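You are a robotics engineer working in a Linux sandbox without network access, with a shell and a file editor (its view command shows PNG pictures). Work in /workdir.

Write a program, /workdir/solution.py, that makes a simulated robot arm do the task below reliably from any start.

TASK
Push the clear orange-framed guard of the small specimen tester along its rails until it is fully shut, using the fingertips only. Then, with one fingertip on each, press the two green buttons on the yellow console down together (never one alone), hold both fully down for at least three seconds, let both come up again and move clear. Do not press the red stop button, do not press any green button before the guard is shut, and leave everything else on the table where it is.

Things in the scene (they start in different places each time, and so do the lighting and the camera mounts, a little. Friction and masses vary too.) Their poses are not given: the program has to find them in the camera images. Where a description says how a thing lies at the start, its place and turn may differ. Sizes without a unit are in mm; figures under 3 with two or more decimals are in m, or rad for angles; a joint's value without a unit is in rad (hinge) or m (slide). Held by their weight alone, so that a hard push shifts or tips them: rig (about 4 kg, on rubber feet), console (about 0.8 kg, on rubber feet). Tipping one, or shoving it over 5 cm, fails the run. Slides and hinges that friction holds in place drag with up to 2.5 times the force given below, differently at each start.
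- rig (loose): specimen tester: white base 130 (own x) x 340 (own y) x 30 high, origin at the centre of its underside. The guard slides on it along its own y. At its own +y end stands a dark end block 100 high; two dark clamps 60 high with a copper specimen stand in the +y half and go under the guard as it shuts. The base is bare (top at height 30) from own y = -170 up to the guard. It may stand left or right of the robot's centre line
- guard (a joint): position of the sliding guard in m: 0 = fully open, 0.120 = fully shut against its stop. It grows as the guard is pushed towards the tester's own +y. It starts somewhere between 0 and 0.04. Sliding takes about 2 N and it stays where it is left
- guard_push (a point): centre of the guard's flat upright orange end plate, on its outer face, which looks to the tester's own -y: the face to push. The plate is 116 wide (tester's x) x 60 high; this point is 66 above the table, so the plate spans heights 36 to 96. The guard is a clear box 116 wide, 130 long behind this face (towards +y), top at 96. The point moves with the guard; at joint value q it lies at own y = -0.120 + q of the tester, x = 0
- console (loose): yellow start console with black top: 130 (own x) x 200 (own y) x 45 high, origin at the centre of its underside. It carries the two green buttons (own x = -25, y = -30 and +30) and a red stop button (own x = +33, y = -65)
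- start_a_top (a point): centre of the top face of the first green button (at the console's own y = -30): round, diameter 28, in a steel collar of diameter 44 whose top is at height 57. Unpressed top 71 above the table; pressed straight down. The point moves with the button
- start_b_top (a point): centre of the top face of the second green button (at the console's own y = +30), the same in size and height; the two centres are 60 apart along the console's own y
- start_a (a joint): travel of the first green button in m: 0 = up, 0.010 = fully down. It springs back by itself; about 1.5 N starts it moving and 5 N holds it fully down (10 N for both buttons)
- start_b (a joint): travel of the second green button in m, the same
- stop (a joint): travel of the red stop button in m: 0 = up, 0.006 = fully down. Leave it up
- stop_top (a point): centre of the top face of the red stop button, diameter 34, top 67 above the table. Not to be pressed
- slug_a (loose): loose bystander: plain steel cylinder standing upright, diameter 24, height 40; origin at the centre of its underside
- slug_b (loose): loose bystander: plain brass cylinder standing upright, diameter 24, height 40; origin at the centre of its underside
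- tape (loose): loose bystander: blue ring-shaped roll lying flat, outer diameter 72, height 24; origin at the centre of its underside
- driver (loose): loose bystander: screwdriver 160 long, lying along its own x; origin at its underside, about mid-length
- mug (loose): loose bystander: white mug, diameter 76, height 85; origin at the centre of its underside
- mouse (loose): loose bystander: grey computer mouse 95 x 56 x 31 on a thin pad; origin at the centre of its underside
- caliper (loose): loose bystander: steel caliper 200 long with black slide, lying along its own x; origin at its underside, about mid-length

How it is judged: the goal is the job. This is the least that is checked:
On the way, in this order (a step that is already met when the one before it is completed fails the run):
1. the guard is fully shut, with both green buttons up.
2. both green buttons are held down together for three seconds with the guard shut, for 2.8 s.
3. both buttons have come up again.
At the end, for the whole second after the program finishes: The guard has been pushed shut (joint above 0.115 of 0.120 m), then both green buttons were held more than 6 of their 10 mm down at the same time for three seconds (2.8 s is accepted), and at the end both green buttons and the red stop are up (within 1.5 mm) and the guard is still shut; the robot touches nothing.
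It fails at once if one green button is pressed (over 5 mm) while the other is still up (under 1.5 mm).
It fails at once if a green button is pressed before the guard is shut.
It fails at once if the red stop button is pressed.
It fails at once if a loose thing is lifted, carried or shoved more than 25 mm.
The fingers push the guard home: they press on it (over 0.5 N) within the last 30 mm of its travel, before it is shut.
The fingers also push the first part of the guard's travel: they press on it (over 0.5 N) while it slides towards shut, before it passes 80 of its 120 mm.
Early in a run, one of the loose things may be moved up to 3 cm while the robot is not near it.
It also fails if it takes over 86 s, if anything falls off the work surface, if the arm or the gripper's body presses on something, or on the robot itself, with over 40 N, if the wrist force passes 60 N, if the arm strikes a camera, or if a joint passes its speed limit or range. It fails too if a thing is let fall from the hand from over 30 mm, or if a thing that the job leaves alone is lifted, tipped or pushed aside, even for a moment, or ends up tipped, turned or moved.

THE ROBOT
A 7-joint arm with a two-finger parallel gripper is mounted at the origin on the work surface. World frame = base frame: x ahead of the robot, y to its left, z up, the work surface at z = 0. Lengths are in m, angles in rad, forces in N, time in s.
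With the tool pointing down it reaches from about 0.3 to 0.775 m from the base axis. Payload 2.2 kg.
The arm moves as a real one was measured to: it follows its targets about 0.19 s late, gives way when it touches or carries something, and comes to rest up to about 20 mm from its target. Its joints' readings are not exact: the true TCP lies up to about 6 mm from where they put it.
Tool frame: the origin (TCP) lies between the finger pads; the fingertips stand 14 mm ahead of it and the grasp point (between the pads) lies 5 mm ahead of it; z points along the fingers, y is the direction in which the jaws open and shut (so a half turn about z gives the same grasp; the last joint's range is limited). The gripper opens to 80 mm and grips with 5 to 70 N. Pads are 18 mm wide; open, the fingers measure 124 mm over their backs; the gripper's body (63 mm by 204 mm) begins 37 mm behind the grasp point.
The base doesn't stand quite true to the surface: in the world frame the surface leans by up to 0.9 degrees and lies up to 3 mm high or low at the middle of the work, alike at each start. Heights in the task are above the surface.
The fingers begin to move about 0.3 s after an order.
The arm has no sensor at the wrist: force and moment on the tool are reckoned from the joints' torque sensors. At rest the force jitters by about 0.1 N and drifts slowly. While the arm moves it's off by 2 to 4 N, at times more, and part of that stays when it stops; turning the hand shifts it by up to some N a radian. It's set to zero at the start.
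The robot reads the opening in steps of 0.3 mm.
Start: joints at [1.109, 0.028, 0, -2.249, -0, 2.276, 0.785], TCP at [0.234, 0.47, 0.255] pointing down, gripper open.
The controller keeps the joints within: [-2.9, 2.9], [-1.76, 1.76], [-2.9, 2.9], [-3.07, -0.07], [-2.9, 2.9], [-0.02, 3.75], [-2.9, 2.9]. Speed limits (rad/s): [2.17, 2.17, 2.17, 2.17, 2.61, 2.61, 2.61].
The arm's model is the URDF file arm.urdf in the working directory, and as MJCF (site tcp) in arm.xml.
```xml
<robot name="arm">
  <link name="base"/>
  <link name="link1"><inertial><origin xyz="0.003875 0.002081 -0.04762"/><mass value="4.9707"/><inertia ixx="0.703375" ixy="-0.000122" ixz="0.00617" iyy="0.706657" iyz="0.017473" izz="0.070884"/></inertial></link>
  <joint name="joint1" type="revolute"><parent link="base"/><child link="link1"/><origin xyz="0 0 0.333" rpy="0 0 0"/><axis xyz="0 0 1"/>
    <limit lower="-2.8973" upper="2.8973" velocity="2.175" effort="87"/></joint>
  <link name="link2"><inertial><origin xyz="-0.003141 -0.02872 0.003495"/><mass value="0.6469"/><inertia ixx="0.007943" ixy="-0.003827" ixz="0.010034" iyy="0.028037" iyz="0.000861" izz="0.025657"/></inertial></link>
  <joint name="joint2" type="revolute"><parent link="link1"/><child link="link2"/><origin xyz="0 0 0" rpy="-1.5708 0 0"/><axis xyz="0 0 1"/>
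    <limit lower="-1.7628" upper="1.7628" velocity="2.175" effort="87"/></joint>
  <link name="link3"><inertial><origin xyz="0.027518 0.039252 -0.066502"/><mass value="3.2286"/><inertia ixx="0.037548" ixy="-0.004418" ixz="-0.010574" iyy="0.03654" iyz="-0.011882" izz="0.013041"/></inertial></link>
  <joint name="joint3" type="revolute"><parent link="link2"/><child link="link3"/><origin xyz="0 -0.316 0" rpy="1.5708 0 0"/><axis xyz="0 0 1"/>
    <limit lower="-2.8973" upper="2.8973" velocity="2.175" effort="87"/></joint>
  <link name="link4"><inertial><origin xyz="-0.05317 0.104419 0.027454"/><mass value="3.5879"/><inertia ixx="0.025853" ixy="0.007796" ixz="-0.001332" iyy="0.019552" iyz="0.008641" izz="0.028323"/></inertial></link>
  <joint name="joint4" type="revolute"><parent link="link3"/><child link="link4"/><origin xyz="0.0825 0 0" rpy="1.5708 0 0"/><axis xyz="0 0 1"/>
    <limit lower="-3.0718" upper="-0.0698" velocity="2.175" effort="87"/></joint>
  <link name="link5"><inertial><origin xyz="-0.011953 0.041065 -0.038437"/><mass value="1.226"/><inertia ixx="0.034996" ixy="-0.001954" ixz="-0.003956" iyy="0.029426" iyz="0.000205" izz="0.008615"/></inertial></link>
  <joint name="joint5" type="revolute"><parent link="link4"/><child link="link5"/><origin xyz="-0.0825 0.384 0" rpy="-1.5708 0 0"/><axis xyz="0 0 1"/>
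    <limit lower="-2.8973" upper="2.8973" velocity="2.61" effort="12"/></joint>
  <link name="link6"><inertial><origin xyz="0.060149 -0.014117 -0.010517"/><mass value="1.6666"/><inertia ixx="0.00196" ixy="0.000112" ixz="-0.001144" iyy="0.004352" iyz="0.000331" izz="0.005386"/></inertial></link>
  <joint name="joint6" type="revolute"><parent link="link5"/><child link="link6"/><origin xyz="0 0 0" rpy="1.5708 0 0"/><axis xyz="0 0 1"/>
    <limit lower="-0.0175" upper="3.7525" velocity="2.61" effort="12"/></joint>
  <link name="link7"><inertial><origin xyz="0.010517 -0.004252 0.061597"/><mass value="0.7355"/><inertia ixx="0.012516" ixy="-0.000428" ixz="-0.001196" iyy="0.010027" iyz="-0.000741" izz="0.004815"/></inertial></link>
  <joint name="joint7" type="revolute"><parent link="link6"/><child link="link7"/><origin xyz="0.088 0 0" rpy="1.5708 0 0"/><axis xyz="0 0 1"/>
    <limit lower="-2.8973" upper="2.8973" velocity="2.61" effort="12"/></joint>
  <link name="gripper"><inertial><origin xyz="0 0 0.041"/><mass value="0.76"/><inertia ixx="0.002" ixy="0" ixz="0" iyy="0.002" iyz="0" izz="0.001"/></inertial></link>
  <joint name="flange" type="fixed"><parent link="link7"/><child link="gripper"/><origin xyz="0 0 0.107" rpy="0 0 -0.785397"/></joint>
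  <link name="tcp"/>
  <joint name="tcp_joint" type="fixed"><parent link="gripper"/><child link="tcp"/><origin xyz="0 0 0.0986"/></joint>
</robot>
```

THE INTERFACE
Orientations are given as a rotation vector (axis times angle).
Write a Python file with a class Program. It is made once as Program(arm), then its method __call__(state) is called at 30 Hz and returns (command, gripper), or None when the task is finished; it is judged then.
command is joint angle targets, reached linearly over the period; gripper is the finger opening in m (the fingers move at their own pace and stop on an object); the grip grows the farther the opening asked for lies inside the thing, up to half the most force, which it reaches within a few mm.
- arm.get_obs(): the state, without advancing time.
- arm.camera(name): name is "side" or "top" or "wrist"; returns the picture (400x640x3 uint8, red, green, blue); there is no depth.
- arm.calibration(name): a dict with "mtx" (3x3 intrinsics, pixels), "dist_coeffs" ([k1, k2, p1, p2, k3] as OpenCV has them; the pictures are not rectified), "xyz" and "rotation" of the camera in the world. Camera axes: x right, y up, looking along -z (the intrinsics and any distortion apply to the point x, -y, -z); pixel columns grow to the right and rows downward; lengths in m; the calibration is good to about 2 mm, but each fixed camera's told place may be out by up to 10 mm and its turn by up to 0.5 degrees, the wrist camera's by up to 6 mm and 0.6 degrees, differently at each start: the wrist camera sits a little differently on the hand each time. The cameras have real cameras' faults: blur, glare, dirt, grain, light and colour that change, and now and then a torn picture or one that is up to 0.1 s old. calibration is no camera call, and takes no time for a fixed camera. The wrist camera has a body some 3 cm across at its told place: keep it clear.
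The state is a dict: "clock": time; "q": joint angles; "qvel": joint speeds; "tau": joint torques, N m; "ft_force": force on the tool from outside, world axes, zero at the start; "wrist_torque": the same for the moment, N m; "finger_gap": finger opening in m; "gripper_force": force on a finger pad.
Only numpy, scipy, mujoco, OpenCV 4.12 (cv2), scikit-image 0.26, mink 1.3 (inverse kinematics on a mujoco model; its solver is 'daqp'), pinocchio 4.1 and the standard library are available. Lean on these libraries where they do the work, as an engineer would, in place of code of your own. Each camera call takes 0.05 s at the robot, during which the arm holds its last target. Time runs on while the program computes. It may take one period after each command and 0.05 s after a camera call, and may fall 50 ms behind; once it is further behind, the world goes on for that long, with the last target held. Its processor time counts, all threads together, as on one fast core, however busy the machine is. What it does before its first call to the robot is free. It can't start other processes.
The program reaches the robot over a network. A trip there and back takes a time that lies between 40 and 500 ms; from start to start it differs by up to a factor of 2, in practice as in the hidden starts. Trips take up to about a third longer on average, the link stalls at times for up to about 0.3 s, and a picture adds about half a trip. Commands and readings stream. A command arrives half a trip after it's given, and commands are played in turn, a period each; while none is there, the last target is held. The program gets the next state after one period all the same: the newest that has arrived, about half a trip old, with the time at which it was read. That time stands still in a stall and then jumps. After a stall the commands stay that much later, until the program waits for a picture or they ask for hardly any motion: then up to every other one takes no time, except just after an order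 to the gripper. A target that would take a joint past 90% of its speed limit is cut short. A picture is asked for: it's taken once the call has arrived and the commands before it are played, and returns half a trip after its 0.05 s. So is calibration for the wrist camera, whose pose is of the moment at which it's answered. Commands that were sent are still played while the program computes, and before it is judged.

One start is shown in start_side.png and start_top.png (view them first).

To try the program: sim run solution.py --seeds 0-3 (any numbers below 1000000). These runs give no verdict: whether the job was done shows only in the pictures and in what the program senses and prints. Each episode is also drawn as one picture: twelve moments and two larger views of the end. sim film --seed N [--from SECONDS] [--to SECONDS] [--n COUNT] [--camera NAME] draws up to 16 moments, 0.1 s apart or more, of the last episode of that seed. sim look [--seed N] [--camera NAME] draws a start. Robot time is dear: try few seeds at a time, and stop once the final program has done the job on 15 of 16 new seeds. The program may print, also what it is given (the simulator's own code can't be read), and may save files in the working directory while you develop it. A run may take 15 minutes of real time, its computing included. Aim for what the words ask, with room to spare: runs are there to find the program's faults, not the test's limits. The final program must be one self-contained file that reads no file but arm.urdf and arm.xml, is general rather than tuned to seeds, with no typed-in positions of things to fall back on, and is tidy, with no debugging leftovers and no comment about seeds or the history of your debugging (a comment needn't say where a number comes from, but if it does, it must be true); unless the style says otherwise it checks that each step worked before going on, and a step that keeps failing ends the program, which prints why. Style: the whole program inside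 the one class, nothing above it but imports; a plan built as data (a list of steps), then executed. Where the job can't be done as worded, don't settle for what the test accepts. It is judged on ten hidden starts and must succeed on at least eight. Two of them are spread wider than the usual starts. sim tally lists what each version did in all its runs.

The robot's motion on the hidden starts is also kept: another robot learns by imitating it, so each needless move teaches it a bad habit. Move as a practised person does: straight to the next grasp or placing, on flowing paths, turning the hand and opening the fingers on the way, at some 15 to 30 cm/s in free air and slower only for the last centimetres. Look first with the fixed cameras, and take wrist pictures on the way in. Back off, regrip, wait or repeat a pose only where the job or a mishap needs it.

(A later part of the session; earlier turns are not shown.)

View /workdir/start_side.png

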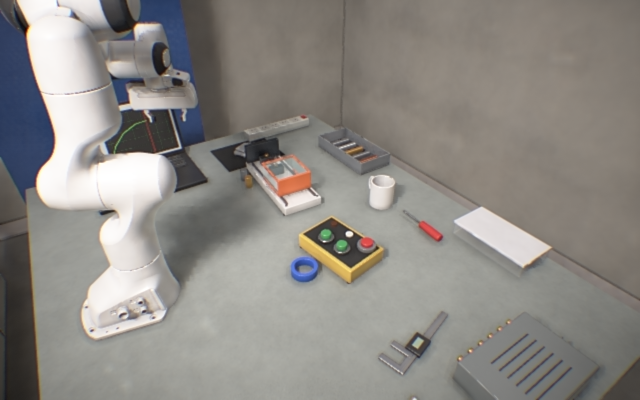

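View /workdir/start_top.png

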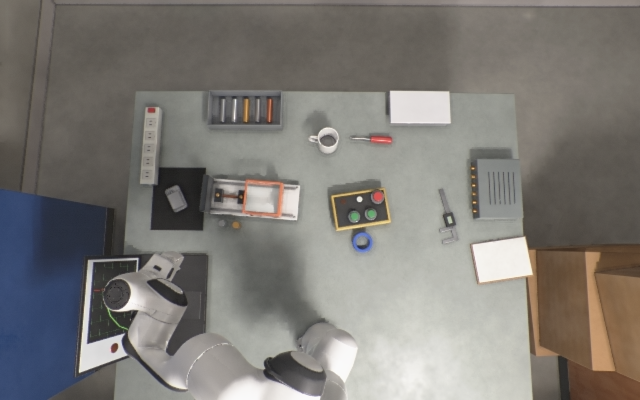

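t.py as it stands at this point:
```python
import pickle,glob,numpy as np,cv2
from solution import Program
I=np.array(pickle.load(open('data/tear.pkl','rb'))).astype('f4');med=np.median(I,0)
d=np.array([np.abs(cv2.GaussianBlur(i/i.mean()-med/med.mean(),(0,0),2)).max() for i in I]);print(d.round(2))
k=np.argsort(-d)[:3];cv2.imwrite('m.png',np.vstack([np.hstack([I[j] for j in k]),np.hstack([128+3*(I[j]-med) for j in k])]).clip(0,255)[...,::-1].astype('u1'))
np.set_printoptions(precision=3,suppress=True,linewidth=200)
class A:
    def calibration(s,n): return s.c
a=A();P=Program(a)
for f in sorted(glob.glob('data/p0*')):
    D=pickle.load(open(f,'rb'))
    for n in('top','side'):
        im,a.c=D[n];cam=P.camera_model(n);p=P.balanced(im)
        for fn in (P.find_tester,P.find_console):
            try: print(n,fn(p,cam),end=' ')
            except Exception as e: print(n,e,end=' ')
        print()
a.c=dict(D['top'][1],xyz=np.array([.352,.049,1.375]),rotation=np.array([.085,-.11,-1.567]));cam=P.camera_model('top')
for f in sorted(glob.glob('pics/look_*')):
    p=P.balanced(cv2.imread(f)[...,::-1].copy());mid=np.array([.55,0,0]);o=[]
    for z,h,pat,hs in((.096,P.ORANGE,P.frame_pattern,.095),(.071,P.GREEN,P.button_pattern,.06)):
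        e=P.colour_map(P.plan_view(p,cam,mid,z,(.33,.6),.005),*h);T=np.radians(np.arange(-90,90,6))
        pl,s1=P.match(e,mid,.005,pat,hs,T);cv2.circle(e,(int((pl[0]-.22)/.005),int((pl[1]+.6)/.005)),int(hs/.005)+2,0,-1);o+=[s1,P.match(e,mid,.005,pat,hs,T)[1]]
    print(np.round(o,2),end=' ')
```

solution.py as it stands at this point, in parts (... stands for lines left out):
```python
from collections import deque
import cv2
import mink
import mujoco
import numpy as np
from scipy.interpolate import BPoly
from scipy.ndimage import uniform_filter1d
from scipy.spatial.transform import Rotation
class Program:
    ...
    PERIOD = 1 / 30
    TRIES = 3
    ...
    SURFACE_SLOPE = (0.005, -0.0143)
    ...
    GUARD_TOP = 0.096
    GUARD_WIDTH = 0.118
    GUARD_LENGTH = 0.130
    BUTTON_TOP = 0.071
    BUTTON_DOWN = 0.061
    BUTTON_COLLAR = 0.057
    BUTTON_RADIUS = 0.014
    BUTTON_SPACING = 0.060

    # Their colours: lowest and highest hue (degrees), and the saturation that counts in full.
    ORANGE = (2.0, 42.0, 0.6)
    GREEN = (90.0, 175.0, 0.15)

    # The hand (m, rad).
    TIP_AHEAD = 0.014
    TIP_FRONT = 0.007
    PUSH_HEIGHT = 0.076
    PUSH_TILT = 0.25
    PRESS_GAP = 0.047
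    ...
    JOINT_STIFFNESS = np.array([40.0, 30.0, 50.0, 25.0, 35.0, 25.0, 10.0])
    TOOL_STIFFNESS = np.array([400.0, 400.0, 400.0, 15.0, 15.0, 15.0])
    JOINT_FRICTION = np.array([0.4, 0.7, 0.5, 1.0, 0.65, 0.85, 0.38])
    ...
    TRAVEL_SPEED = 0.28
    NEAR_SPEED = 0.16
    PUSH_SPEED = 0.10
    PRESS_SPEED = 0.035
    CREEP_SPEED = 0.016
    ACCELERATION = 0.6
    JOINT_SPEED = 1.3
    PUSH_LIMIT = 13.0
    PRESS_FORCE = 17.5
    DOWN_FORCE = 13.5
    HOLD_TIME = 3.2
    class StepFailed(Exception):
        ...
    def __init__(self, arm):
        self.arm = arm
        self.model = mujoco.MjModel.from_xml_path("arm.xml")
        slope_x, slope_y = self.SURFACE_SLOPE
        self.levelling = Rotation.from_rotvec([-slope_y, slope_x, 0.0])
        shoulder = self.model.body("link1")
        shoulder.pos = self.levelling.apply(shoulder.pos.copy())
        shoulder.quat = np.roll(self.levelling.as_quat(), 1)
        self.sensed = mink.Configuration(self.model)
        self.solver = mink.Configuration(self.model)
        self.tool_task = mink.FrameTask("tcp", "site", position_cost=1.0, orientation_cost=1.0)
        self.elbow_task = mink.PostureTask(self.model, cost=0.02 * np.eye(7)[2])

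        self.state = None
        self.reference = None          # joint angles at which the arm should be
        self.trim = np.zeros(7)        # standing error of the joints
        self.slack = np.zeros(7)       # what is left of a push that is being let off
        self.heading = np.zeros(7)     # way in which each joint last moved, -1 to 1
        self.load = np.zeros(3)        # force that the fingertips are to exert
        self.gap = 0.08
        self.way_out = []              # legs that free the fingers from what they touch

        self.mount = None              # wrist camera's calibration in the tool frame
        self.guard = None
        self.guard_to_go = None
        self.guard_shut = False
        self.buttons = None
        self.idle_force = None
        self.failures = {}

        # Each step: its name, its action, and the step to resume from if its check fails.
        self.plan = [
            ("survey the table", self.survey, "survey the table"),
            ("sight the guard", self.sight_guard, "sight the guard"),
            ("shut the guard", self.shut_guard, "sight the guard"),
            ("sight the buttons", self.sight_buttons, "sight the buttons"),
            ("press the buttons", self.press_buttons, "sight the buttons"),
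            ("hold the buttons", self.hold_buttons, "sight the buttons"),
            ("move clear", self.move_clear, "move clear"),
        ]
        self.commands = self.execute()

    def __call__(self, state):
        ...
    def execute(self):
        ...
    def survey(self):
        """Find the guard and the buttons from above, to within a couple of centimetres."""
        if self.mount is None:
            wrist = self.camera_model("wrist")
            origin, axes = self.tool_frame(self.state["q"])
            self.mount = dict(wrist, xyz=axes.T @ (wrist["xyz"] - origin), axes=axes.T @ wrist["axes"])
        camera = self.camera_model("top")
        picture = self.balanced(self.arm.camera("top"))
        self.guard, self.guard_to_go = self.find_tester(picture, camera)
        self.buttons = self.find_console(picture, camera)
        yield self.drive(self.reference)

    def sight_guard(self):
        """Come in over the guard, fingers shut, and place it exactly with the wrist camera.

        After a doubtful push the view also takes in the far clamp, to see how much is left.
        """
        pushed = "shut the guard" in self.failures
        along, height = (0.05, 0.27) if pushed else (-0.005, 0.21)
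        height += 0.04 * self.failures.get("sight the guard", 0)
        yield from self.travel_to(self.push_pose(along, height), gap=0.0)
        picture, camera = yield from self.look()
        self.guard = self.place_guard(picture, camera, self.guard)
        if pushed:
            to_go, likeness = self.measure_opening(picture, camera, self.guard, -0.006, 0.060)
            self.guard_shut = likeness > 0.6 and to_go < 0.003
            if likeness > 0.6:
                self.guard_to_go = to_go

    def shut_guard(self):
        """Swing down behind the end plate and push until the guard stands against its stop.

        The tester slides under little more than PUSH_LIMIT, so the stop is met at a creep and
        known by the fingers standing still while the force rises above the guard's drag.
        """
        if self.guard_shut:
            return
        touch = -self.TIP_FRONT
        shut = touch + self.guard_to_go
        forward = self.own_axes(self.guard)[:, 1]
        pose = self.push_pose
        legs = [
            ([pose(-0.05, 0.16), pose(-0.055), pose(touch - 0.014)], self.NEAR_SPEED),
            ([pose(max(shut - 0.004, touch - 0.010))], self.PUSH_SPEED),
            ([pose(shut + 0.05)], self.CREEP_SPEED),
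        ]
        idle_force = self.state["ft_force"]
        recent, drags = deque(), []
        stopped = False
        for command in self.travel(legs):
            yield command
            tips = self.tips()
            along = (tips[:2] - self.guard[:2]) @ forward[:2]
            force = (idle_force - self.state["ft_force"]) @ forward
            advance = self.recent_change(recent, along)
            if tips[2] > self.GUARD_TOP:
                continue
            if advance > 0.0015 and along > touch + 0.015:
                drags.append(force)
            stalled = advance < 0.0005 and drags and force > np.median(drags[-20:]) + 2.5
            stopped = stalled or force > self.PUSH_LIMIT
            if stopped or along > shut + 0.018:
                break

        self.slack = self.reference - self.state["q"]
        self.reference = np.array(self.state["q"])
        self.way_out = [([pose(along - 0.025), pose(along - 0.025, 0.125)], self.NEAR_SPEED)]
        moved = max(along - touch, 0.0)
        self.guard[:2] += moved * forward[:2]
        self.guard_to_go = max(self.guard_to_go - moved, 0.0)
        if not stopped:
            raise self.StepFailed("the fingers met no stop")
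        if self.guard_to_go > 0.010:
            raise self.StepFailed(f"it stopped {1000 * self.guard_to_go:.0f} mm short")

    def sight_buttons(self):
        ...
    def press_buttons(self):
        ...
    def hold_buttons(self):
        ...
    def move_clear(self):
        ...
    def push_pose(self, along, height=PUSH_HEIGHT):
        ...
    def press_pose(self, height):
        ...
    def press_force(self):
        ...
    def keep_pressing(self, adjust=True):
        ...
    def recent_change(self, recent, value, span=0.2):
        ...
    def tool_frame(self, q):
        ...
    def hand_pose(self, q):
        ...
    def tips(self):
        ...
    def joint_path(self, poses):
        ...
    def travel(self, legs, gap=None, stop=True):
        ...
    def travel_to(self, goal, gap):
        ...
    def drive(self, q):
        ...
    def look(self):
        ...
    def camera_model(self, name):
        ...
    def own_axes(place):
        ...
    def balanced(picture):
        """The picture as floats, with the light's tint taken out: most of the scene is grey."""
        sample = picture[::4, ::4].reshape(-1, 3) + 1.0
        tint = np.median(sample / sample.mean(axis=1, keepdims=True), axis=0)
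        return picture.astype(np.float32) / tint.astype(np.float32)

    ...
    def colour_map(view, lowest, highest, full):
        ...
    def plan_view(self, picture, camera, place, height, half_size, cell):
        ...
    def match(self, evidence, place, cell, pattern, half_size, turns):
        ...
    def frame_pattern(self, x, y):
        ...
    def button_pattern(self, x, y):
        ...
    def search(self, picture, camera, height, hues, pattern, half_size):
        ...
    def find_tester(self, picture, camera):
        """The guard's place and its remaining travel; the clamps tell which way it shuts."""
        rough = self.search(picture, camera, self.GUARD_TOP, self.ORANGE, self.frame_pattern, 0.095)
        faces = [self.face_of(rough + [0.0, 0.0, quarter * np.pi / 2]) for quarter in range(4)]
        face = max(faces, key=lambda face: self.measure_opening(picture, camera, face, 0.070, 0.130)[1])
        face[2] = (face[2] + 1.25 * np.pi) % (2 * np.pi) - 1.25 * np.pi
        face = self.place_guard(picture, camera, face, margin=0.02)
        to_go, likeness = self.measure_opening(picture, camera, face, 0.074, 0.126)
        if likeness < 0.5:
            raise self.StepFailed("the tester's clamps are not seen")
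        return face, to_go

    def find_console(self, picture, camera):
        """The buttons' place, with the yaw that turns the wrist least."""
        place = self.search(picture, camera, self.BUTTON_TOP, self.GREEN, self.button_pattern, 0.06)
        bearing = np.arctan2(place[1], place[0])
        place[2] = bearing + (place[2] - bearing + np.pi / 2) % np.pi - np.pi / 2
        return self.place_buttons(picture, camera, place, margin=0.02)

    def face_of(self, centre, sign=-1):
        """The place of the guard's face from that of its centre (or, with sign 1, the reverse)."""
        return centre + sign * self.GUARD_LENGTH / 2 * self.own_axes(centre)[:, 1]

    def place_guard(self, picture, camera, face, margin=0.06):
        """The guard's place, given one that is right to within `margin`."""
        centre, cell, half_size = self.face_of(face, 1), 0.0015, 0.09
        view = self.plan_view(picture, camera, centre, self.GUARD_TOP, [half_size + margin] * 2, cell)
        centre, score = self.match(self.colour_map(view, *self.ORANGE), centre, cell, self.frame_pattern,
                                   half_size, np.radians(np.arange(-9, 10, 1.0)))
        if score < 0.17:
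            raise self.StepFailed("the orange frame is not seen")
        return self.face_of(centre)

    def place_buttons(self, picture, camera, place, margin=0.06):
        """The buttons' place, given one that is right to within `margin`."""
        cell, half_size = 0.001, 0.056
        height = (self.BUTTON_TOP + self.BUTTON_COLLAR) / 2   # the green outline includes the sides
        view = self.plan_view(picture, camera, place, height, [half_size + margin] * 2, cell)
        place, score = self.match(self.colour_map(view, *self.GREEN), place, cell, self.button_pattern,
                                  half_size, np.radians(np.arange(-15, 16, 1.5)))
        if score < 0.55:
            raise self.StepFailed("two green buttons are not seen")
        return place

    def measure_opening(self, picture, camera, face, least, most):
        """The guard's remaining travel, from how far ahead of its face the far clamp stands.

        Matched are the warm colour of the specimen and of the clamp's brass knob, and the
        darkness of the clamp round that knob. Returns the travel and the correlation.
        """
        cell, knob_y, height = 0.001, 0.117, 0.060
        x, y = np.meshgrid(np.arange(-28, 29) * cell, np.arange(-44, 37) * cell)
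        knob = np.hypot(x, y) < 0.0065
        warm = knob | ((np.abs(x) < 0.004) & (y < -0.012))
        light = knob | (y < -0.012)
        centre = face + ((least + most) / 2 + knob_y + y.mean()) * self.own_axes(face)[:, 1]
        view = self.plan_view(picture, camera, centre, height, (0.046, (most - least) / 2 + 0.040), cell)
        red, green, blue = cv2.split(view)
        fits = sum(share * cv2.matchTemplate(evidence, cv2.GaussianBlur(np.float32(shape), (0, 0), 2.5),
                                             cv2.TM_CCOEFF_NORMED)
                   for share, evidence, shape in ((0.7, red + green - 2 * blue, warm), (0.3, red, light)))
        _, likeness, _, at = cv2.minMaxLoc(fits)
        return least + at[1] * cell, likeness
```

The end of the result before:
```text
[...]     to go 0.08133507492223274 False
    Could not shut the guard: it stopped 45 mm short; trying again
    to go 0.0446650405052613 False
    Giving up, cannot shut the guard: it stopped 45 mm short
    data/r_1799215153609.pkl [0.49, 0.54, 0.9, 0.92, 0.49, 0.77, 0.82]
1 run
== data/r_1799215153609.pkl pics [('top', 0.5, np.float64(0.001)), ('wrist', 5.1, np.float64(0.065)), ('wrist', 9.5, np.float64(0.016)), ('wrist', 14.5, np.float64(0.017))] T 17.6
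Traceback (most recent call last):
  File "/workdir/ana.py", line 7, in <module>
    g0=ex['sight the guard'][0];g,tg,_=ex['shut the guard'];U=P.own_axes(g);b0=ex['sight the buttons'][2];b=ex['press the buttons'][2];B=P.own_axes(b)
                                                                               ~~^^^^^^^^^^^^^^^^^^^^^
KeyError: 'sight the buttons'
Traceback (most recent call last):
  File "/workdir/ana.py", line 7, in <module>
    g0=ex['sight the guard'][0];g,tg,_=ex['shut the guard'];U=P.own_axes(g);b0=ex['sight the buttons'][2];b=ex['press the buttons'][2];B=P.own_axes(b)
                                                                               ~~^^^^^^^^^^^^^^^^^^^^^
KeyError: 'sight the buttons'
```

```bash
cd /workdir; cat > t.py <<'E'
import pickle,glob,numpy as np,cv2
from solution import Program
np.set_printoptions(precision=1,suppress=True,linewidth=250,floatmode='fixed')
P=Program(None);R=[]
for f in ['data/r_1799215137950.pkl','data/r_1799215153609.pkl']:
    log,pics,ex=pickle.load(open(f,'rb'));R.append(np.hstack([p[1] for p in pics[1:]]+[ex['end']]))
    g=ex['shut the guard'][0];U=P.own_axes(g);o=np.r_[g[:2],0]
    if '950' in f:
      for st,c,ref,step,_ in log[130::4]: print('%.2f'%st['clock'],step[:5],(P.hand_pose(ref)[:3]-o)@U*1e3,(P.hand_pose(st['q'])[:3]-o)@U*1e3,st['ft_force']@U)
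cv2.imwrite('m.png',cv2.resize(np.vstack(R)[...,::-1],None,fx=.75,fy=.75))
E
python t.py
```

View /workdir/m.png

```text
5.16 shut  [   5.9 -162.0  163.8] [  14.5 -148.8  203.5] [-1.4  0.9  0.0]
5.28 shut  [   3.4 -165.6  143.0] [  13.8 -150.3  200.1] [-2.0  1.4  1.0]
5.42 shut  [   1.7 -166.6  121.8] [  11.4 -155.9  187.9] [ 0.9  0.3 -0.1]
5.57 shut  [   0.7 -164.1  100.7] [   6.1 -161.4  165.7] [-0.8  0.4 -0.4]
5.69 shut  [   0.2 -154.9   82.6] [   2.0 -164.9  143.8] [ 0.2  0.0 -1.9]
5.83 shut  [   0.0 -140.3   76.2] [  -0.3 -166.3  121.0] [-0.7 -0.8 -2.2]
5.96 shut  [   0.0 -126.8   76.0] [  -1.3 -164.2   99.4] [-1.5  1.0 -2.8]
6.09 shut  [   0.0 -113.5   76.0] [  -1.5 -156.6   81.7] [-0.3  0.6 -1.1]
6.22 shut  [   0.0 -100.2   76.0] [   0.7 -144.3   72.3] [ 0.6 -0.0 -2.6]
6.36 shut  [  0.0 -86.8  76.0] [   3.7 -131.1   69.3] [-0.8 -0.8 -3.3]
6.48 shut  [  0.0 -73.5  76.0] [   4.6 -120.6   69.7] [ 1.1 -4.9 -5.0]
6.62 shut  [  0.0 -60.2  76.0] [   4.7 -110.9   69.6] [ 0.9 -3.3 -3.9]
6.76 shut  [  0.0 -46.8  76.0] [  5.0 -98.9  69.6] [ 1.0 -4.0 -5.3]
6.89 sight [  4.6 -97.9  70.4] [  5.2 -85.4  69.6] [ 0.1 -4.8 -4.3]
7.03 sight [   3.0 -106.1   75.9] [  5.5 -71.5  69.5] [-1.2 -4.5 -4.9]
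7.15 sight [   1.0 -115.8   91.9] [  6.1 -64.8  70.2] [-1.0  0.3 -3.0]
7.29 sight [   0.2 -119.9  112.6] [  6.3 -78.1  75.6] [ 0.5  2.2 -3.1]
7.42 sight [   0.1 -119.6  135.5] [  3.0 -98.6  82.4] [-0.5  0.9 -2.6]
7.56 sight [   0.1 -112.8  165.5] [  -0.4 -114.5   94.6] [-0.7  0.3 -1.8]
7.69 sight [  0.1 -98.4 199.3] [   0.8 -122.8  110.4] [ 0.0  0.1 -2.0]
7.83 sight [  0.1 -79.6 230.9] [   2.8 -123.2  131.0] [-0.4 -0.0 -3.7]
7.95 sight [  0.1 -61.1 255.2] [   4.5 -118.5  158.0] [ 0.5  0.4 -2.5]
8.09 sight [  0.0 -46.7 269.1] [   7.2 -105.7  195.3] [-0.6 -1.3 -3.0]
8.22 sight [  0.0 -39.2 271.2] [  8.7 -86.8 230.0] [-1.0  1.6 -1.5]
8.36 sight [ -0.0 -38.6 270.0] [  8.5 -66.5 257.5] [-2.2  0.5 -1.2]
8.49 sight [ -0.0 -38.6 270.0] [  6.5 -50.5 273.3] [-1.3 -0.0 -1.5]
8.99 shut  [ -0.7 -38.9 268.6] [ -0.9 -37.6 270.1] [ 0.6  1.3 -1.5]
9.13 shut  [ -0.7 -43.0 261.6] [ -0.9 -37.6 270.1] [ 0.1  1.2 -1.5]
9.27 shut  [ -0.8 -51.2 247.3] [ -0.9 -37.6 270.1] [ 0.2  1.5 -1.5]
9.40 shut  [ -0.9 -61.1 228.6] [ -1.0 -38.3 268.7] [ 0.4  1.7 -1.2]
9.53 shut  [ -1.0 -70.3 209.4] [ -1.7 -41.7 263.3] [ 0.2  0.6 -0.9]
9.67 shut  [ -1.1 -78.6 189.8] [ -2.7 -49.7 249.7] [-0.5  0.4 -0.2]
9.80 shut  [ -1.2 -85.9 169.7] [ -3.6 -59.2 231.3] [-1.1  0.3  0.2]
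9.93 shut  [ -1.3 -91.7 149.2] [ -4.1 -68.8 210.6] [-0.5  0.9 -1.8]
10.07 shut  [ -1.4 -95.7 128.3] [ -4.1 -77.3 190.0] [-0.6  0.6 -2.5]
10.20 shut  [ -1.4 -96.7 107.0] [ -4.0 -84.6 169.7] [-0.6  0.6 -0.6]
10.32 shut  [ -1.4 -91.6  86.9] [ -3.8 -89.9 152.0] [-0.7  0.8 -1.0]
10.46 shut  [ -1.5 -78.0  76.7] [ -3.6 -94.4 130.0] [-0.0  1.3 -1.6]
10.60 shut  [ -1.5 -64.3  76.0] [ -3.4 -96.0 107.3] [-0.6  0.6 -1.0]
10.73 shut  [ -1.5 -51.0  76.0] [ -3.6 -92.7  86.7] [-0.5 -0.2 -1.8]
10.87 shut  [ -1.5 -37.6  76.0] [ -2.9 -81.5  74.2] [-0.4  0.6 -1.1]
11.00 shut  [ -1.5 -24.3  76.0] [  0.5 -68.2  69.7] [-0.2  0.9 -1.9]
11.13 shut  [ -1.5 -11.0  76.0] [  1.7 -57.7  69.5] [-1.9 -3.7 -3.4]
11.27 shut  [-1.5  2.2 76.0] [  1.8 -48.5  69.5] [-1.6 -4.0 -2.0]
11.40 shut  [-1.5 12.3 76.0] [  2.1 -36.4  69.4] [-0.7 -4.5 -2.3]
11.53 shut  [-1.5 16.7 76.0] [  2.3 -22.8  69.4] [-0.4 -4.3 -3.4]
11.66 shut  [-1.5 18.8 76.0] [  2.7 -11.4  69.5] [-1.2 -9.4 -5.9]
11.80 sight [  2.5 -11.3  70.0] [ 2.6 -9.4 69.6] [  0.2 -11.7  -6.4]
11.93 sight [  1.4 -18.0  73.6] [ 2.5 -8.5 69.6] [ -0.0 -13.1  -6.6]
12.07 sight [ -0.3 -28.3  87.1] [ 2.4 -8.2 69.7] [ 0.2 -7.3 -6.6]
12.19 sight [ -1.2 -33.8 107.4] [ 2.2 -9.0 70.6] [-0.5 -0.9 -2.6]
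12.33 sight [ -1.4 -34.6 129.4] [  2.4 -14.6  76.1] [ 0.2  1.3 -2.6]
12.46 sight [ -1.4 -29.7 157.4] [  2.4 -25.4  85.3] [-1.2 -0.2 -1.1]
12.60 sight [ -1.3 -17.0 191.1] [  2.4 -35.9 102.0] [ 0.4 -0.5 -2.3]
12.73 sight [ -1.3   1.1 223.5] [  3.2 -39.0 123.6] [-0.7 -1.9 -1.5]
12.86 sight [ -1.4  20.2 250.1] [  4.3 -35.5 149.5] [-0.6 -1.5 -3.1]
13.00 sight [ -1.5  35.8 266.7] [  6.2 -24.1 185.7] [-0.7 -0.9 -2.4]
13.13 sight [ -1.5  45.4 271.6] [  7.6  -5.8 220.9] [-0.5 -0.8 -1.7]
13.27 sight [ -1.5  47.0 270.1] [  7.7  15.3 250.7] [-0.9 -1.0 -2.4]
13.40 sight [ -1.5  47.0 270.0] [  6.1  33.2 269.8] [-2.6  1.1 -1.1]
13.89 shut  [ -1.6  47.2 269.3] [ -1.8  48.0 269.9] [-0.9 -0.6 -3.0]
14.03 shut  [ -1.5  42.7 264.2] [ -1.8  48.0 269.9] [-0.6 -0.6 -3.0]
14.18 shut  [ -1.3  33.9 253.8] [ -1.8  48.0 269.9] [-0.6 -0.4 -3.0]
14.30 shut  [ -1.1  21.0 237.6] [ -2.0  47.5 269.0] [-0.2 -0.1 -2.8]
14.43 shut  [ -0.9   8.5 220.4] [ -2.6  44.1 265.2] [-0.1 -1.0 -2.5]
14.56 shut  [ -0.7  -3.3 202.6] [ -2.9  35.9 256.4] [ 0.7  0.4 -1.1]
14.71 shut  [ -0.5 -14.1 184.2] [ -3.7  21.9 239.5] [ 0.2 -0.2  0.2]
14.84 shut  [ -0.4 -23.6 165.1] [ -4.2   8.6 221.0] [-2.1  1.0 -1.0]
14.96 shut  [ -0.2 -31.7 145.4] [ -4.2  -2.1 204.4] [-0.1  0.6 -0.9]
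15.10 shut  [ -0.1 -37.5 124.9] [ -3.7 -13.7 184.4] [ 0.3  2.5 -1.0]
15.22 shut  [ -0.0 -39.6 103.8] [ -3.3 -22.6 166.7] [-0.1  0.3  0.8]
15.36 shut  [  0.1 -34.0  84.2] [ -3.0 -30.8 147.2] [ 0.3  1.0 -1.8]
15.49 shut  [  0.0 -20.0  76.3] [ -2.7 -36.8 126.9] [-0.7 -0.6 -1.0]
15.62 shut  [ 0.0 -6.5 76.0] [ -2.4 -39.3 105.4] [ 0.0 -0.3 -1.5]
15.77 shut  [ 0.0  6.6 76.0] [ -2.3 -35.8  83.8] [ 0.3  0.3 -1.5]
15.90 shut  [ 0.0 16.0 76.0] [ -1.4 -24.1  72.9] [ 1.0  0.0 -2.2]
16.02 shut  [ 0.0 19.9 76.0] [  1.8 -11.3  69.7] [-1.0 -0.8 -1.2]
16.17 shut  [  2.5 -10.0  70.3] [ 2.7 -7.3 69.8] [-0.7 -8.6 -5.0]
16.30 shut  [  1.6 -18.2  75.9] [ 2.8 -7.2 69.9] [ -1.1 -10.6  -5.1]
16.43 shut  [  0.6 -27.9  92.0] [ 2.7 -7.7 70.1] [-1.3 -5.0 -4.4]
16.57 shut  [  0.1 -31.9 110.8] [ 2.2 -9.2 72.2] [-2.3 -0.3 -3.1]
16.70 shut  [  0.0 -32.6 121.3] [  2.7 -16.6  78.7] [-1.3  0.6 -2.3]
16.82 shut  [  0.0 -32.6 124.9] [  3.3 -27.6  88.6] [-1.0 -0.0 -1.9]
```

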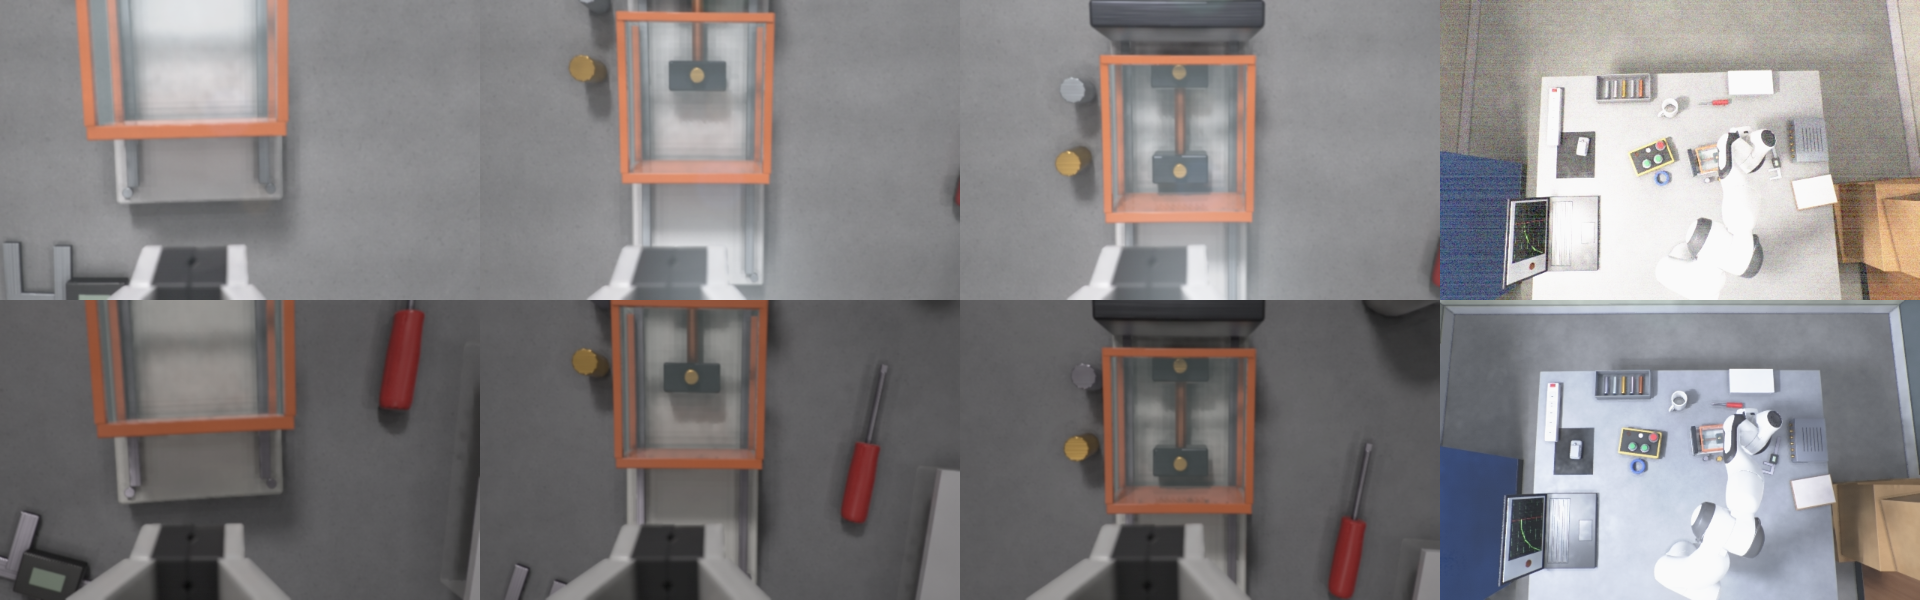

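```bash
cd /workdir; python - <<'E'
s=open('solution.py').read()
def rep(a,b):
    global s
    assert s.count(a)==1,(a,s.count(a))
    s=s.replace(a,b)
rep('''        After a doubtful push the view also takes in the far clamp, to see how much is left.
''','''        After a doubtful push the near clamp, now under the guard, shows how much is left.
''')
rep("(0.05, 0.27) if pushed else (-0.005, 0.21)","(0.03, 0.24) if pushed else (-0.005, 0.21)")
i=s.index("        self.guard = self.place_guard(picture, camera, self.guard)");j=s.index("    def shut_guard")
s=s[:i]+'''        expected, self.guard = self.guard, self.place_guard(picture, camera, self.guard)
        if pushed:
            to_go, likeness = self.measure_opening(picture, camera, self.guard, -0.006, 0.090, self.NEAR_CLAMP)
            if likeness < 0.6:
                slid = (self.guard - expected)[:2] @ self.own_axes(self.guard)[:2, 1]
                to_go = max(self.guard_to_go - slid, 0.004)
            self.guard_to_go = to_go

'''+s[j:]
rep("if self.guard_shut:","if self.guard_to_go < 0.003:")
rep("        self.guard_shut = False\n","")
rep("self.guard_to_go = max(self.guard_to_go - moved, 0.0)","self.guard_to_go -= moved")
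rep('''    # Their colours''','''    # The clamps: the knob's place along the tester, and the stretch about it that is matched
    # (m), which begins on the specimen's side.
    NEAR_CLAMP = (0.034, 0.044, -0.014)
    FAR_CLAMP = (0.117, -0.044, 0.036)

    # Their colours''')
rep("face, 0.070, 0.130)","face, 0.070, 0.130, self.FAR_CLAMP)");rep("face, 0.074, 0.126)","face, 0.074, 0.126, self.FAR_CLAMP)")
rep('''        face = max(faces, key=lambda face: self.measure_opening(picture, camera, face, 0.070, 0.130, self.FAR_CLAMP)[1])
''','''        fits = [self.measure_opening(picture, camera, face, 0.070, 0.130, self.FAR_CLAMP)[1] for face in faces]
        face = faces[np.argmax(fits)]
''')
i=s.index('    def measure_opening')
s=s[:i]+'''    def measure_opening(self, picture, camera, face, least, most, clamp):
        """The guard's remaining travel, from how far ahead of its face a clamp stands.

        Matched are the warm colour of the specimen and of the clamp's brass knob, and the
        darkness of the clamp round that knob. Returns the travel and the correlation.
        """
        knob_y, first, last = clamp
        cell, height, span = 0.001, 0.060, abs(last - first)
        x, y = np.meshgrid(np.linspace(-0.028, 0.028, 57), np.sort(np.linspace(first, last, round(span / cell) + 1)))
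        knob = np.hypot(x, y) < 0.0065
        between_clamps = y * np.sign(first) > 0.012
        warm = knob | (between_clamps & (np.abs(x) < 0.004))
        light = knob | between_clamps
        centre = face + ((least + most) / 2 + knob_y + y.mean()) * self.own_axes(face)[:, 1]
        view = self.plan_view(picture, camera, centre, height, (0.046, (most - least + span) / 2), cell)
        red, green, blue = cv2.split(view)
        fits = 0.0
        for share, evidence, shape in ((0.7, red + green - 2 * blue, warm), (0.3, red, light)):
            template = cv2.GaussianBlur(np.float32(shape), (0, 0), 2.5)
            fits = fits + share * cv2.matchTemplate(evidence, template, cv2.TM_CCOEFF_NORMED)
        _, likeness, _, at = cv2.minMaxLoc(fits)
        return least + at[1] * cell, likeness
'''
open('solution.py','w').write(s)
E
seq 200 289 | xargs -I{} sim look --seed {} --camera top >/dev/null
cat > vis2.py <<'E'
import pickle,glob,cv2,numpy as np
from solution import Program
np.set_printoptions(precision=3,suppress=True,linewidth=200)
class A:
    def calibration(s,n): return s.c
a=A();P=Program(a);om=P.match;sc=[]
def mm(*k):
    r=om(*k);sc.append(round(r[1],2));return r
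P.match=mm
def wcam(ex,st):
    o,ax=P.tool_frame(st['q']);m=ex['mount'];return dict(m,xyz=o+ax@m['xyz'],axes=ax@m['axes'])
for f in ['data/r_1799215137950.pkl','data/r_1799215153609.pkl']:
    log,pics,ex=pickle.load(open(f,'rb'))
    for n,im,st in pics[2:]:
        c=wcam(ex,st);h=P.hand_pose(st['q']);g=np.r_[h[:2],h[3]-np.pi/2];g-=.05*P.own_axes(g)[:,1];p=P.balanced(im);g=P.place_guard(p,c,g);print(P.measure_opening(p,c,g,-.006,.09,P.NEAR_CLAMP))
for f in sorted(glob.glob('data/p1*')):
    log,pics,info=pickle.load(open(f,'rb'));a.c=pics[7][2];c=P.camera_model('w');g=info['g']+.035*P.own_axes(info['g'])[:,1];p=P.balanced(pics[7][1]);g=P.place_guard(p,c,g);print(P.measure_opening(p,c,g,-.006,.09,P.NEAR_CLAMP))
a.c=dict(pics[0][2],xyz=np.array([.352,.049,1.375]),rotation=np.array([.085,-.11,-1.567]));cam=P.camera_model('top')
ims=[cv2.imread(f)[...,::-1].copy() for f in sorted(glob.glob('pics/look_*'))]+[pickle.load(open('data/r_1799215137950.pkl','rb'))[1][0][1]]
R=[];T=[]
for k,im in enumerate(ims):
    p=P.balanced(im);sc.clear()
    try: g,tg=P.find_tester(p,cam);b=P.find_console(p,cam)
    except Exception as e: print(k,e,sc);cv2.imwrite('bad%d.png'%k,im[...,::-1]);continue
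    lk=[P.measure_opening(p,cam,P.face_of(P.face_of(g,1)+[0,0,k*np.pi/2]),.07,.13,P.FAR_CLAMP)[1] for k in range(4)]
    mid=np.array([.55,0,0]);e=P.colour_map(P.plan_view(p,cam,mid,.096,(.33,.6),.005),*P.ORANGE);pl=P.face_of(g,1);cv2.circle(e,(int((pl[0]-.22)/.005),int((pl[1]+.6)/.005)),21,0,-1)
    P.match(e,mid,.005,P.frame_pattern,.095,np.radians(np.arange(-90,90,6)))
    R.append([*g,np.hypot(*g[:2]),tg,*b,*sc,lk[0],max(lk[1:]),sc[0]/sc[4]])
    v=P.plan_view(im,cam,g+.12*P.own_axes(g)[:,1],.08,(.07,.15),.002)[...,::-1].copy();cv2.circle(v,(35,int((.03+tg+.117)/.002)),5,(255,0,0));T.append(v)
R=np.array(R);print(len(R),'gx gy gyaw r togo bx by byaw | coarse fine bcoarse bfine runnerup lk wrong ratio');print(R.min(0));print(R.max(0));print(np.sort(R[:,-1])[:8],np.sort(R[:,9])[:8],np.sort(R[:,-3]-R[:,-2])[:8])
while len(T)%25:T.append(T[0]*0)
cv2.imwrite('m.png',np.vstack([np.hstack(T[i:i+25]) for i in range(0,len(T),25)]))
E
python vis2.py
```

View /workdir/m.png

```text
(0.052000000000000005, 0.8099055290222168)
(0.0, 0.7868491411209106)
(0.041, 0.788623571395874)
(0.0, 0.7985492944717407)
(0.001, 0.810752272605896)
(0.001, 0.790290892124176)
(0.001, 0.7427161335945129)
88 the orange frame is not seen [0.12, 0.14]
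120 gx gy gyaw r togo bx by byaw | coarse fine bcoarse bfine runnerup lk wrong ratio
[ 0.353 -0.435 -0.716  0.426  0.082  0.345 -0.318 -0.602  0.22   0.26   0.61   0.65   0.08   0.652  0.175  1.692]
[0.668 0.169 0.628 0.729 0.124 0.624 0.319 0.89  0.59  0.67  0.94  0.96  0.2   0.916 0.529 5.556]
[1.692 1.941 2.    2.211 2.25  2.286 2.357 2.375] [0.26 0.32 0.34 0.34 0.36 0.36 0.36 0.36] [0.192 0.271 0.279 0.301 0.307 0.307 0.308 0.31 ]
```

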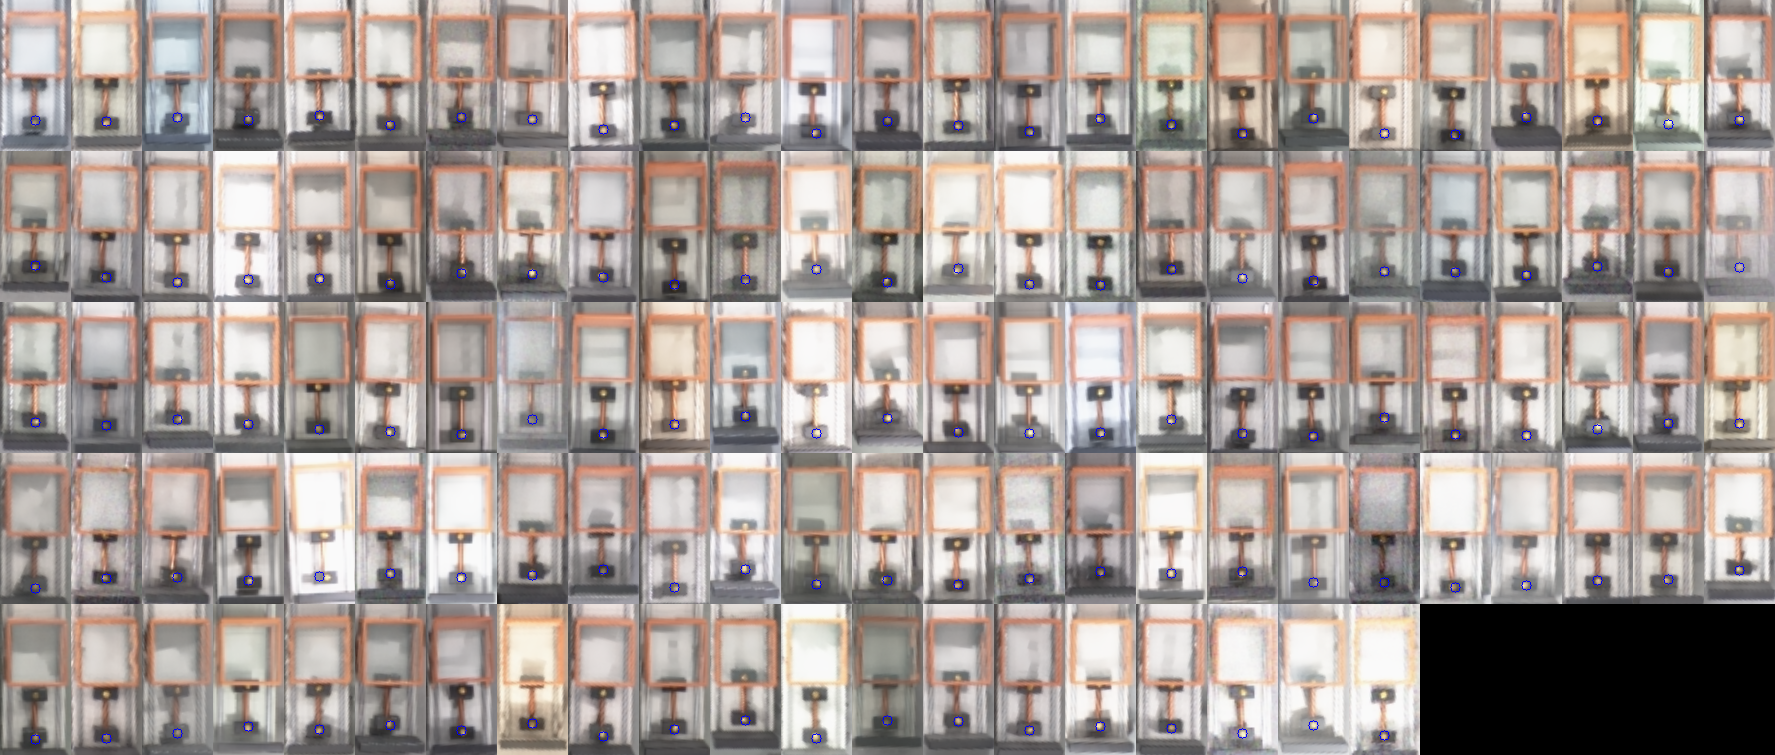

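```bash
cd /workdir; python -c "
import cv2;from solution import Program as P;import numpy as np
i=cv2.imread('bad88.png');p=P.balanced(i[...,::-1].copy());e=P.colour_map(p,*P.ORANGE)
cv2.imwrite('m.png',cv2.resize(np.hstack([i,np.dstack([e*255]*3).astype('u1')]),None,fx=1.5,fy=1.5))"
```

View /workdir/m.png

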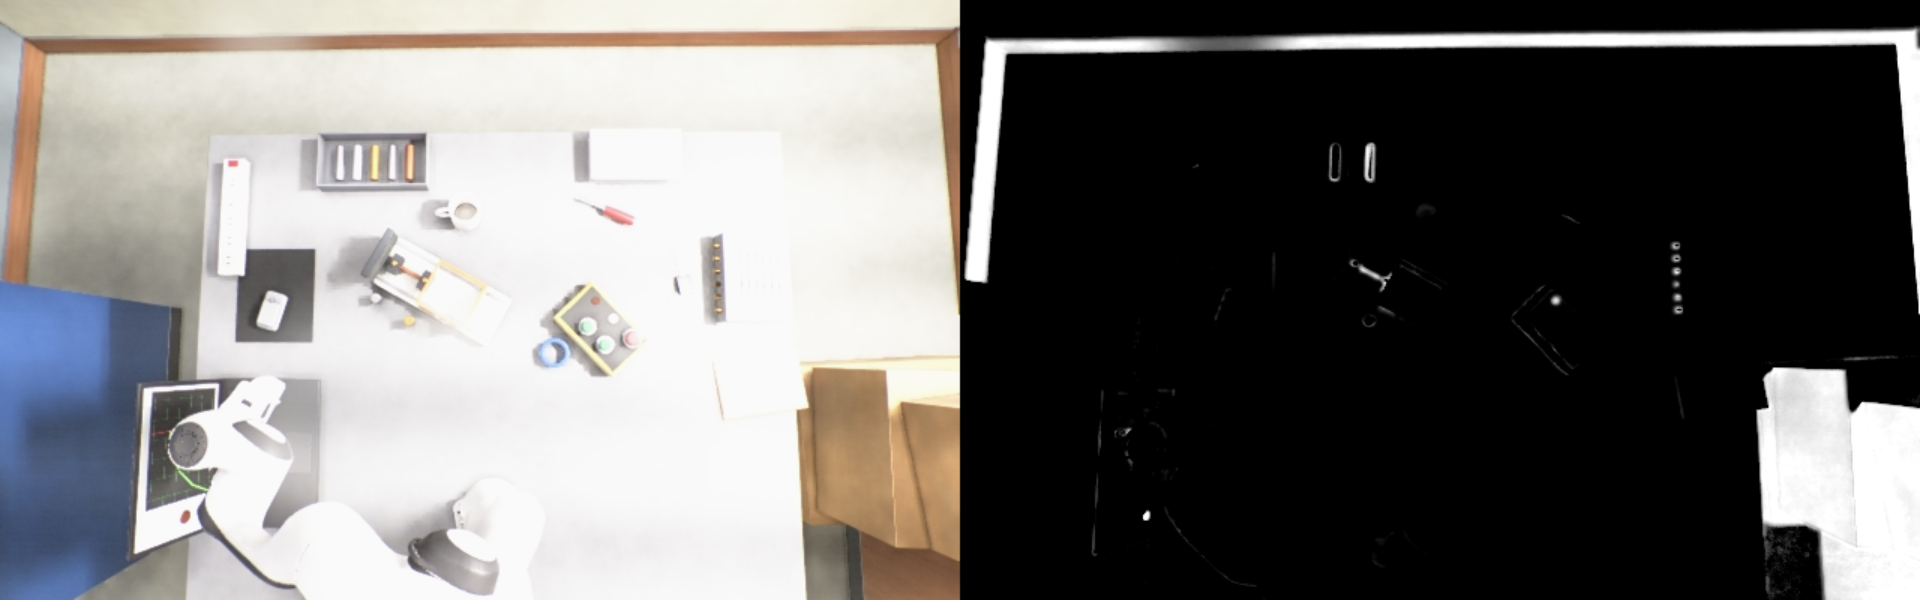

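```bash
cd /workdir; python - <<'E'
s=open('solution.py').read()
def rep(a,b):
    global s
    assert s.count(a)==1,(a,s.count(a))
    s=s.replace(a,b)
rep("ORANGE = (2.0, 42.0, 0.6)","ORANGE = (2.0, 68.0, 0.45)   # overexposure turns it yellow")
rep("        return picture.astype(np.float32) / tint.astype(np.float32)","        return np.minimum(picture.astype(np.float32) / tint.astype(np.float32), float(255 / tint.max()))")
rep('''        self.guard, self.guard_to_go = self.find_tester(picture, camera)
        self.buttons = self.find_console(picture, camera)
''','''        self.buttons = self.find_console(picture, camera)
        self.blot_console(picture, camera, self.buttons)
        self.guard, self.guard_to_go = self.find_tester(picture, camera)
''')
rep('''    def face_of''','''    def blot_console(self, picture, camera, place):
        """Paint out the console, whose yellow rim could pass for the guard's frame."""
        corners = np.array([[1, 1, 0], [1, -1, 0], [-1, -1, 0], [-1, 1, 0]]) * [0.10, 0.11, 0.0]
        corners = corners @ self.own_axes(place).T + [*place[:2], 0.04]
        pixels, _ = cv2.projectPoints((corners - camera["xyz"]) @ camera["axes"], np.zeros(3), np.zeros(3),
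                                      camera["mtx"], camera["dist"])
        cv2.fillConvexPoly(picture, np.round(pixels).astype(np.int32), (128, 128, 128))

    def face_of''')
open('solution.py','w').write(s)
s=open('vis2.py').read()
s=s.replace("try: g,tg=P.find_tester(p,cam);b=P.find_console(p,cam)","try: b=P.find_console(p,cam);P.blot_console(p,cam,b);g,tg=P.find_tester(p,cam);sc[:]=sc[2:]+sc[:2]")
s+='''
def expose(im,g,tint,rng): return np.clip(im*g*np.array(tint)+rng.normal(0,5,im.shape),0,255).astype('u1')
rng=np.random.default_rng(0)
for gain,tint in((1,(1,1,1)),(1.5,(1,1,1)),(1.4,(.85,1,1.2)),(1.4,(1.15,1,.8)),(.35,(1,1,1))):
    bad=0;n=0
    for k in range(0,len(ims),3):
        try:
            p=P.balanced(expose(ims[k],gain,tint,rng));b=P.find_console(p,cam);P.blot_console(p,cam,b);g,tg=P.find_tester(p,cam)
            if len(R)==len(ims) and (abs(g[:2]-R[k,:2]).max()>.015 or abs(tg-R[k,4])>.006): print('   wrong',k,g-R[k,:3],tg-R[k,4])
        except P.StepFailed as e: bad+=1;print('   ',k,e)
    E=[]
    for f in sorted(glob.glob('data/r_*')):
        log,pics,ex=pickle.load(open(f,'rb'))
        if 'hold' not in ex or len(pics)!=3 or f<'data/r_17992149': continue
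        row=[]
        for (n,im,st),fn,pr in((pics[1],P.place_guard,ex['sight the guard'][0]),(pics[2],P.place_buttons,ex['sight the buttons'][2])):
            c=wcam(ex,st);r0=fn(P.balanced(im),c,pr)
            try: r=fn(P.balanced(expose(im,gain,tint,rng)),c,pr);row+=[abs(r-r0)[:2].max()*1e3,sc[-1]]
            except P.StepFailed: row+=[-1,sc[-1]]
        E.append(row)
    E=np.array(E);print(gain,tint,'top misses',bad,'wrist err',E[:,0::2].max(0),'min score',E[:,1::2].min(0))
'''
open('vis2.py','w').write(s)
E
python vis2.py
```

```text
(0.052000000000000005, 0.8099055290222168)
(0.0, 0.7868491411209106)
(0.041, 0.788623571395874)
(0.0, 0.7985492944717407)
(0.001, 0.8303223848342896)
(0.001, 0.790290892124176)
(0.001, 0.7427161335945129)
121 gx gy gyaw r togo bx by byaw | coarse fine bcoarse bfine runnerup lk wrong ratio
[ 0.353 -0.435 -0.716  0.426  0.081  0.345 -0.318 -0.812  0.15   0.17   0.61   0.65   0.06   0.692  0.204  1.5  ]
[0.668 0.169 0.628 0.729 0.124 0.624 0.318 0.89  0.59  0.6   0.94  0.96  0.17  0.916 0.529 6.75 ]
[1.5   2.385 2.5   2.538 2.867 3.    3.    3.   ] [0.17 0.23 0.31 0.32 0.33 0.34 0.34 0.35] [0.192 0.271 0.278 0.301 0.306 0.307 0.308 0.31 ]
1 (1, 1, 1) top misses 0 wrist err [0.    0.988] min score [0.54 0.92]
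    36 two green buttons are not seen
    39 two green buttons are not seen
   wrong 42 [-0.001 -0.002  0.   ] -0.022000000000000006
   wrong 72 [-0.003 -0.002 -0.017] -0.022000000000000006
    81 the orange frame is not seen
    96 the orange frame is not seen
    108 two green buttons are not seen
    120 two green buttons are not seen
1.5 (1, 1, 1) top misses 6 wrist err [1.048 3.654] min score [0.51 0.7 ]
    0 the orange frame is not seen
    36 two green buttons are not seen
    39 two green buttons are not seen
   wrong 42 [-0.002 -0.001  0.   ] -0.018000000000000002
    60 two green buttons are not seen
   wrong 72 [-0.003 -0.003 -0.017] -0.020000000000000004
    81 the orange frame is not seen
    87 the orange frame is not seen
    90 two green buttons are not seen
    96 two green buttons are not seen
    120 two green buttons are not seen
1.4 (0.85, 1, 1.2) top misses 9 wrist err [1.048 0.991] min score [0.48 0.11]
    36 two green buttons are not seen
    39 two green buttons are not seen
   wrong 42 [-0.002 -0.001  0.   ] -0.021000000000000005
   wrong 72 [-0.003 -0.003 -0.017] -0.022000000000000006
    87 the orange frame is not seen
    90 the orange frame is not seen
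    96 two green buttons are not seen
    108 two green buttons are not seen
    120 two green buttons are not seen
1.4 (1.15, 1, 0.8) top misses 7 wrist err [1.048 3.933] min score [0.49 0.57]
    54 the tester's clamps are not seen
    57 the orange frame is not seen
    72 two green buttons are not seen
    75 the tester's clamps are not seen
   wrong 84 [-0.  0. -0.] -0.024999999999999994
   wrong 90 [-0.     0.001  0.   ] -0.020000000000000004
   wrong 117 [ 0. -0.  0.] -0.02099999999999999
0.35 (1, 1, 1) top misses 4 wrist err [1.485 0.999] min score [0.42 0.88]
```

```bash
cd /workdir; python - <<'E'
s=open('solution.py').read()
def rep(a,b):
    global s
    assert s.count(a)==1,(a,s.count(a))
    s=s.replace(a,b)
rep("GREEN = (90.0, 175.0, 0.15)","GREEN = (85.0, 190.0, 0.15)")
rep("camera, face, margin=0.02)","camera, face, margin=0.02, least_score=0.07)")
rep("camera, place, margin=0.02)","camera, place, margin=0.02, least_score=0.35)")
rep("face, margin=0.06):","face, margin=0.06, least_score=0.2):");rep("place, margin=0.06):","place, margin=0.06, least_score=0.55):")
rep("score < 0.17","score < least_score");rep("score < 0.55","score < least_score")
open('solution.py','w').write(s)
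E
sed -i 's/, s.guard_shut)/)/; s/b, margin=0.06)/b, margin=0.06, **k)/; s/b, margin)/b, margin, **k)/' inject.txt
python vis2.py | sed -n '8,12p'; cat solution.py wrap.txt inject.txt > dev.py; sim run dev.py --seeds 8-9
```

```text
121 gx gy gyaw r togo bx by byaw | coarse fine bcoarse bfine runnerup lk wrong ratio
[ 0.353 -0.435 -0.716  0.426  0.081  0.345 -0.318 -0.812  0.15   0.17   0.61   0.65   0.06   0.692  0.204  1.5  ]
[0.668 0.169 0.628 0.729 0.124 0.624 0.319 0.89  0.59  0.6   0.94  0.96  0.17  0.916 0.529 6.75 ]
[1.5   2.385 2.5   2.538 2.867 3.    3.    3.   ] [0.17 0.23 0.31 0.32 0.33 0.34 0.34 0.35] [0.192 0.271 0.278 0.301 0.306 0.307 0.308 0.31 ]
1 (1, 1, 1) top misses 0 wrist err [0.    0.995] min score [0.54 0.91]
seed 8: ran (21.43 s, 0.12 s of it while the program computed)
  peaks (forces smoothed over 0.04 s; joint_speed as a share of its limit): {'wrist_N': 20.04, 'joint_speed': 0.5}
  printed:
    to go 0.119
    Could not shut the guard: it stopped 24 mm short; trying again
    to go 0.0
    Could not sight the buttons: two green buttons are not seen; trying again
    Done: guard shut, both buttons held and released
    data/r_1799215504132.pkl [0.9, 0.91, 0.46, 0.49, 0.44, 0.85, 0.0, 0.99]
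seed 9: ran (25.88 s, 0.17 s of it while the program computed)
  peaks (forces smoothed over 0.04 s; joint_speed as a share of its limit): {'wrist_N': 20.68, 'joint_speed': 0.51}
  printed:
    to go 0.11299999999999999
    Could not shut the guard: it stopped 80 mm short; trying again
    to go 0.04691099505318387
    Could not sight the buttons: two green buttons are not seen; trying again
    Done: guard shut, both buttons held and released
    data/r_1799215506222.pkl [0.83, 0.87, 0.34, 0.47, 0.49, 0.6, 0.0, 0.97]
seed 8 drawn, picture: /workdir/pics/film_19_8.png
seed 9 drawn, picture: /workdir/pics/film_19_9.png
2 run
```

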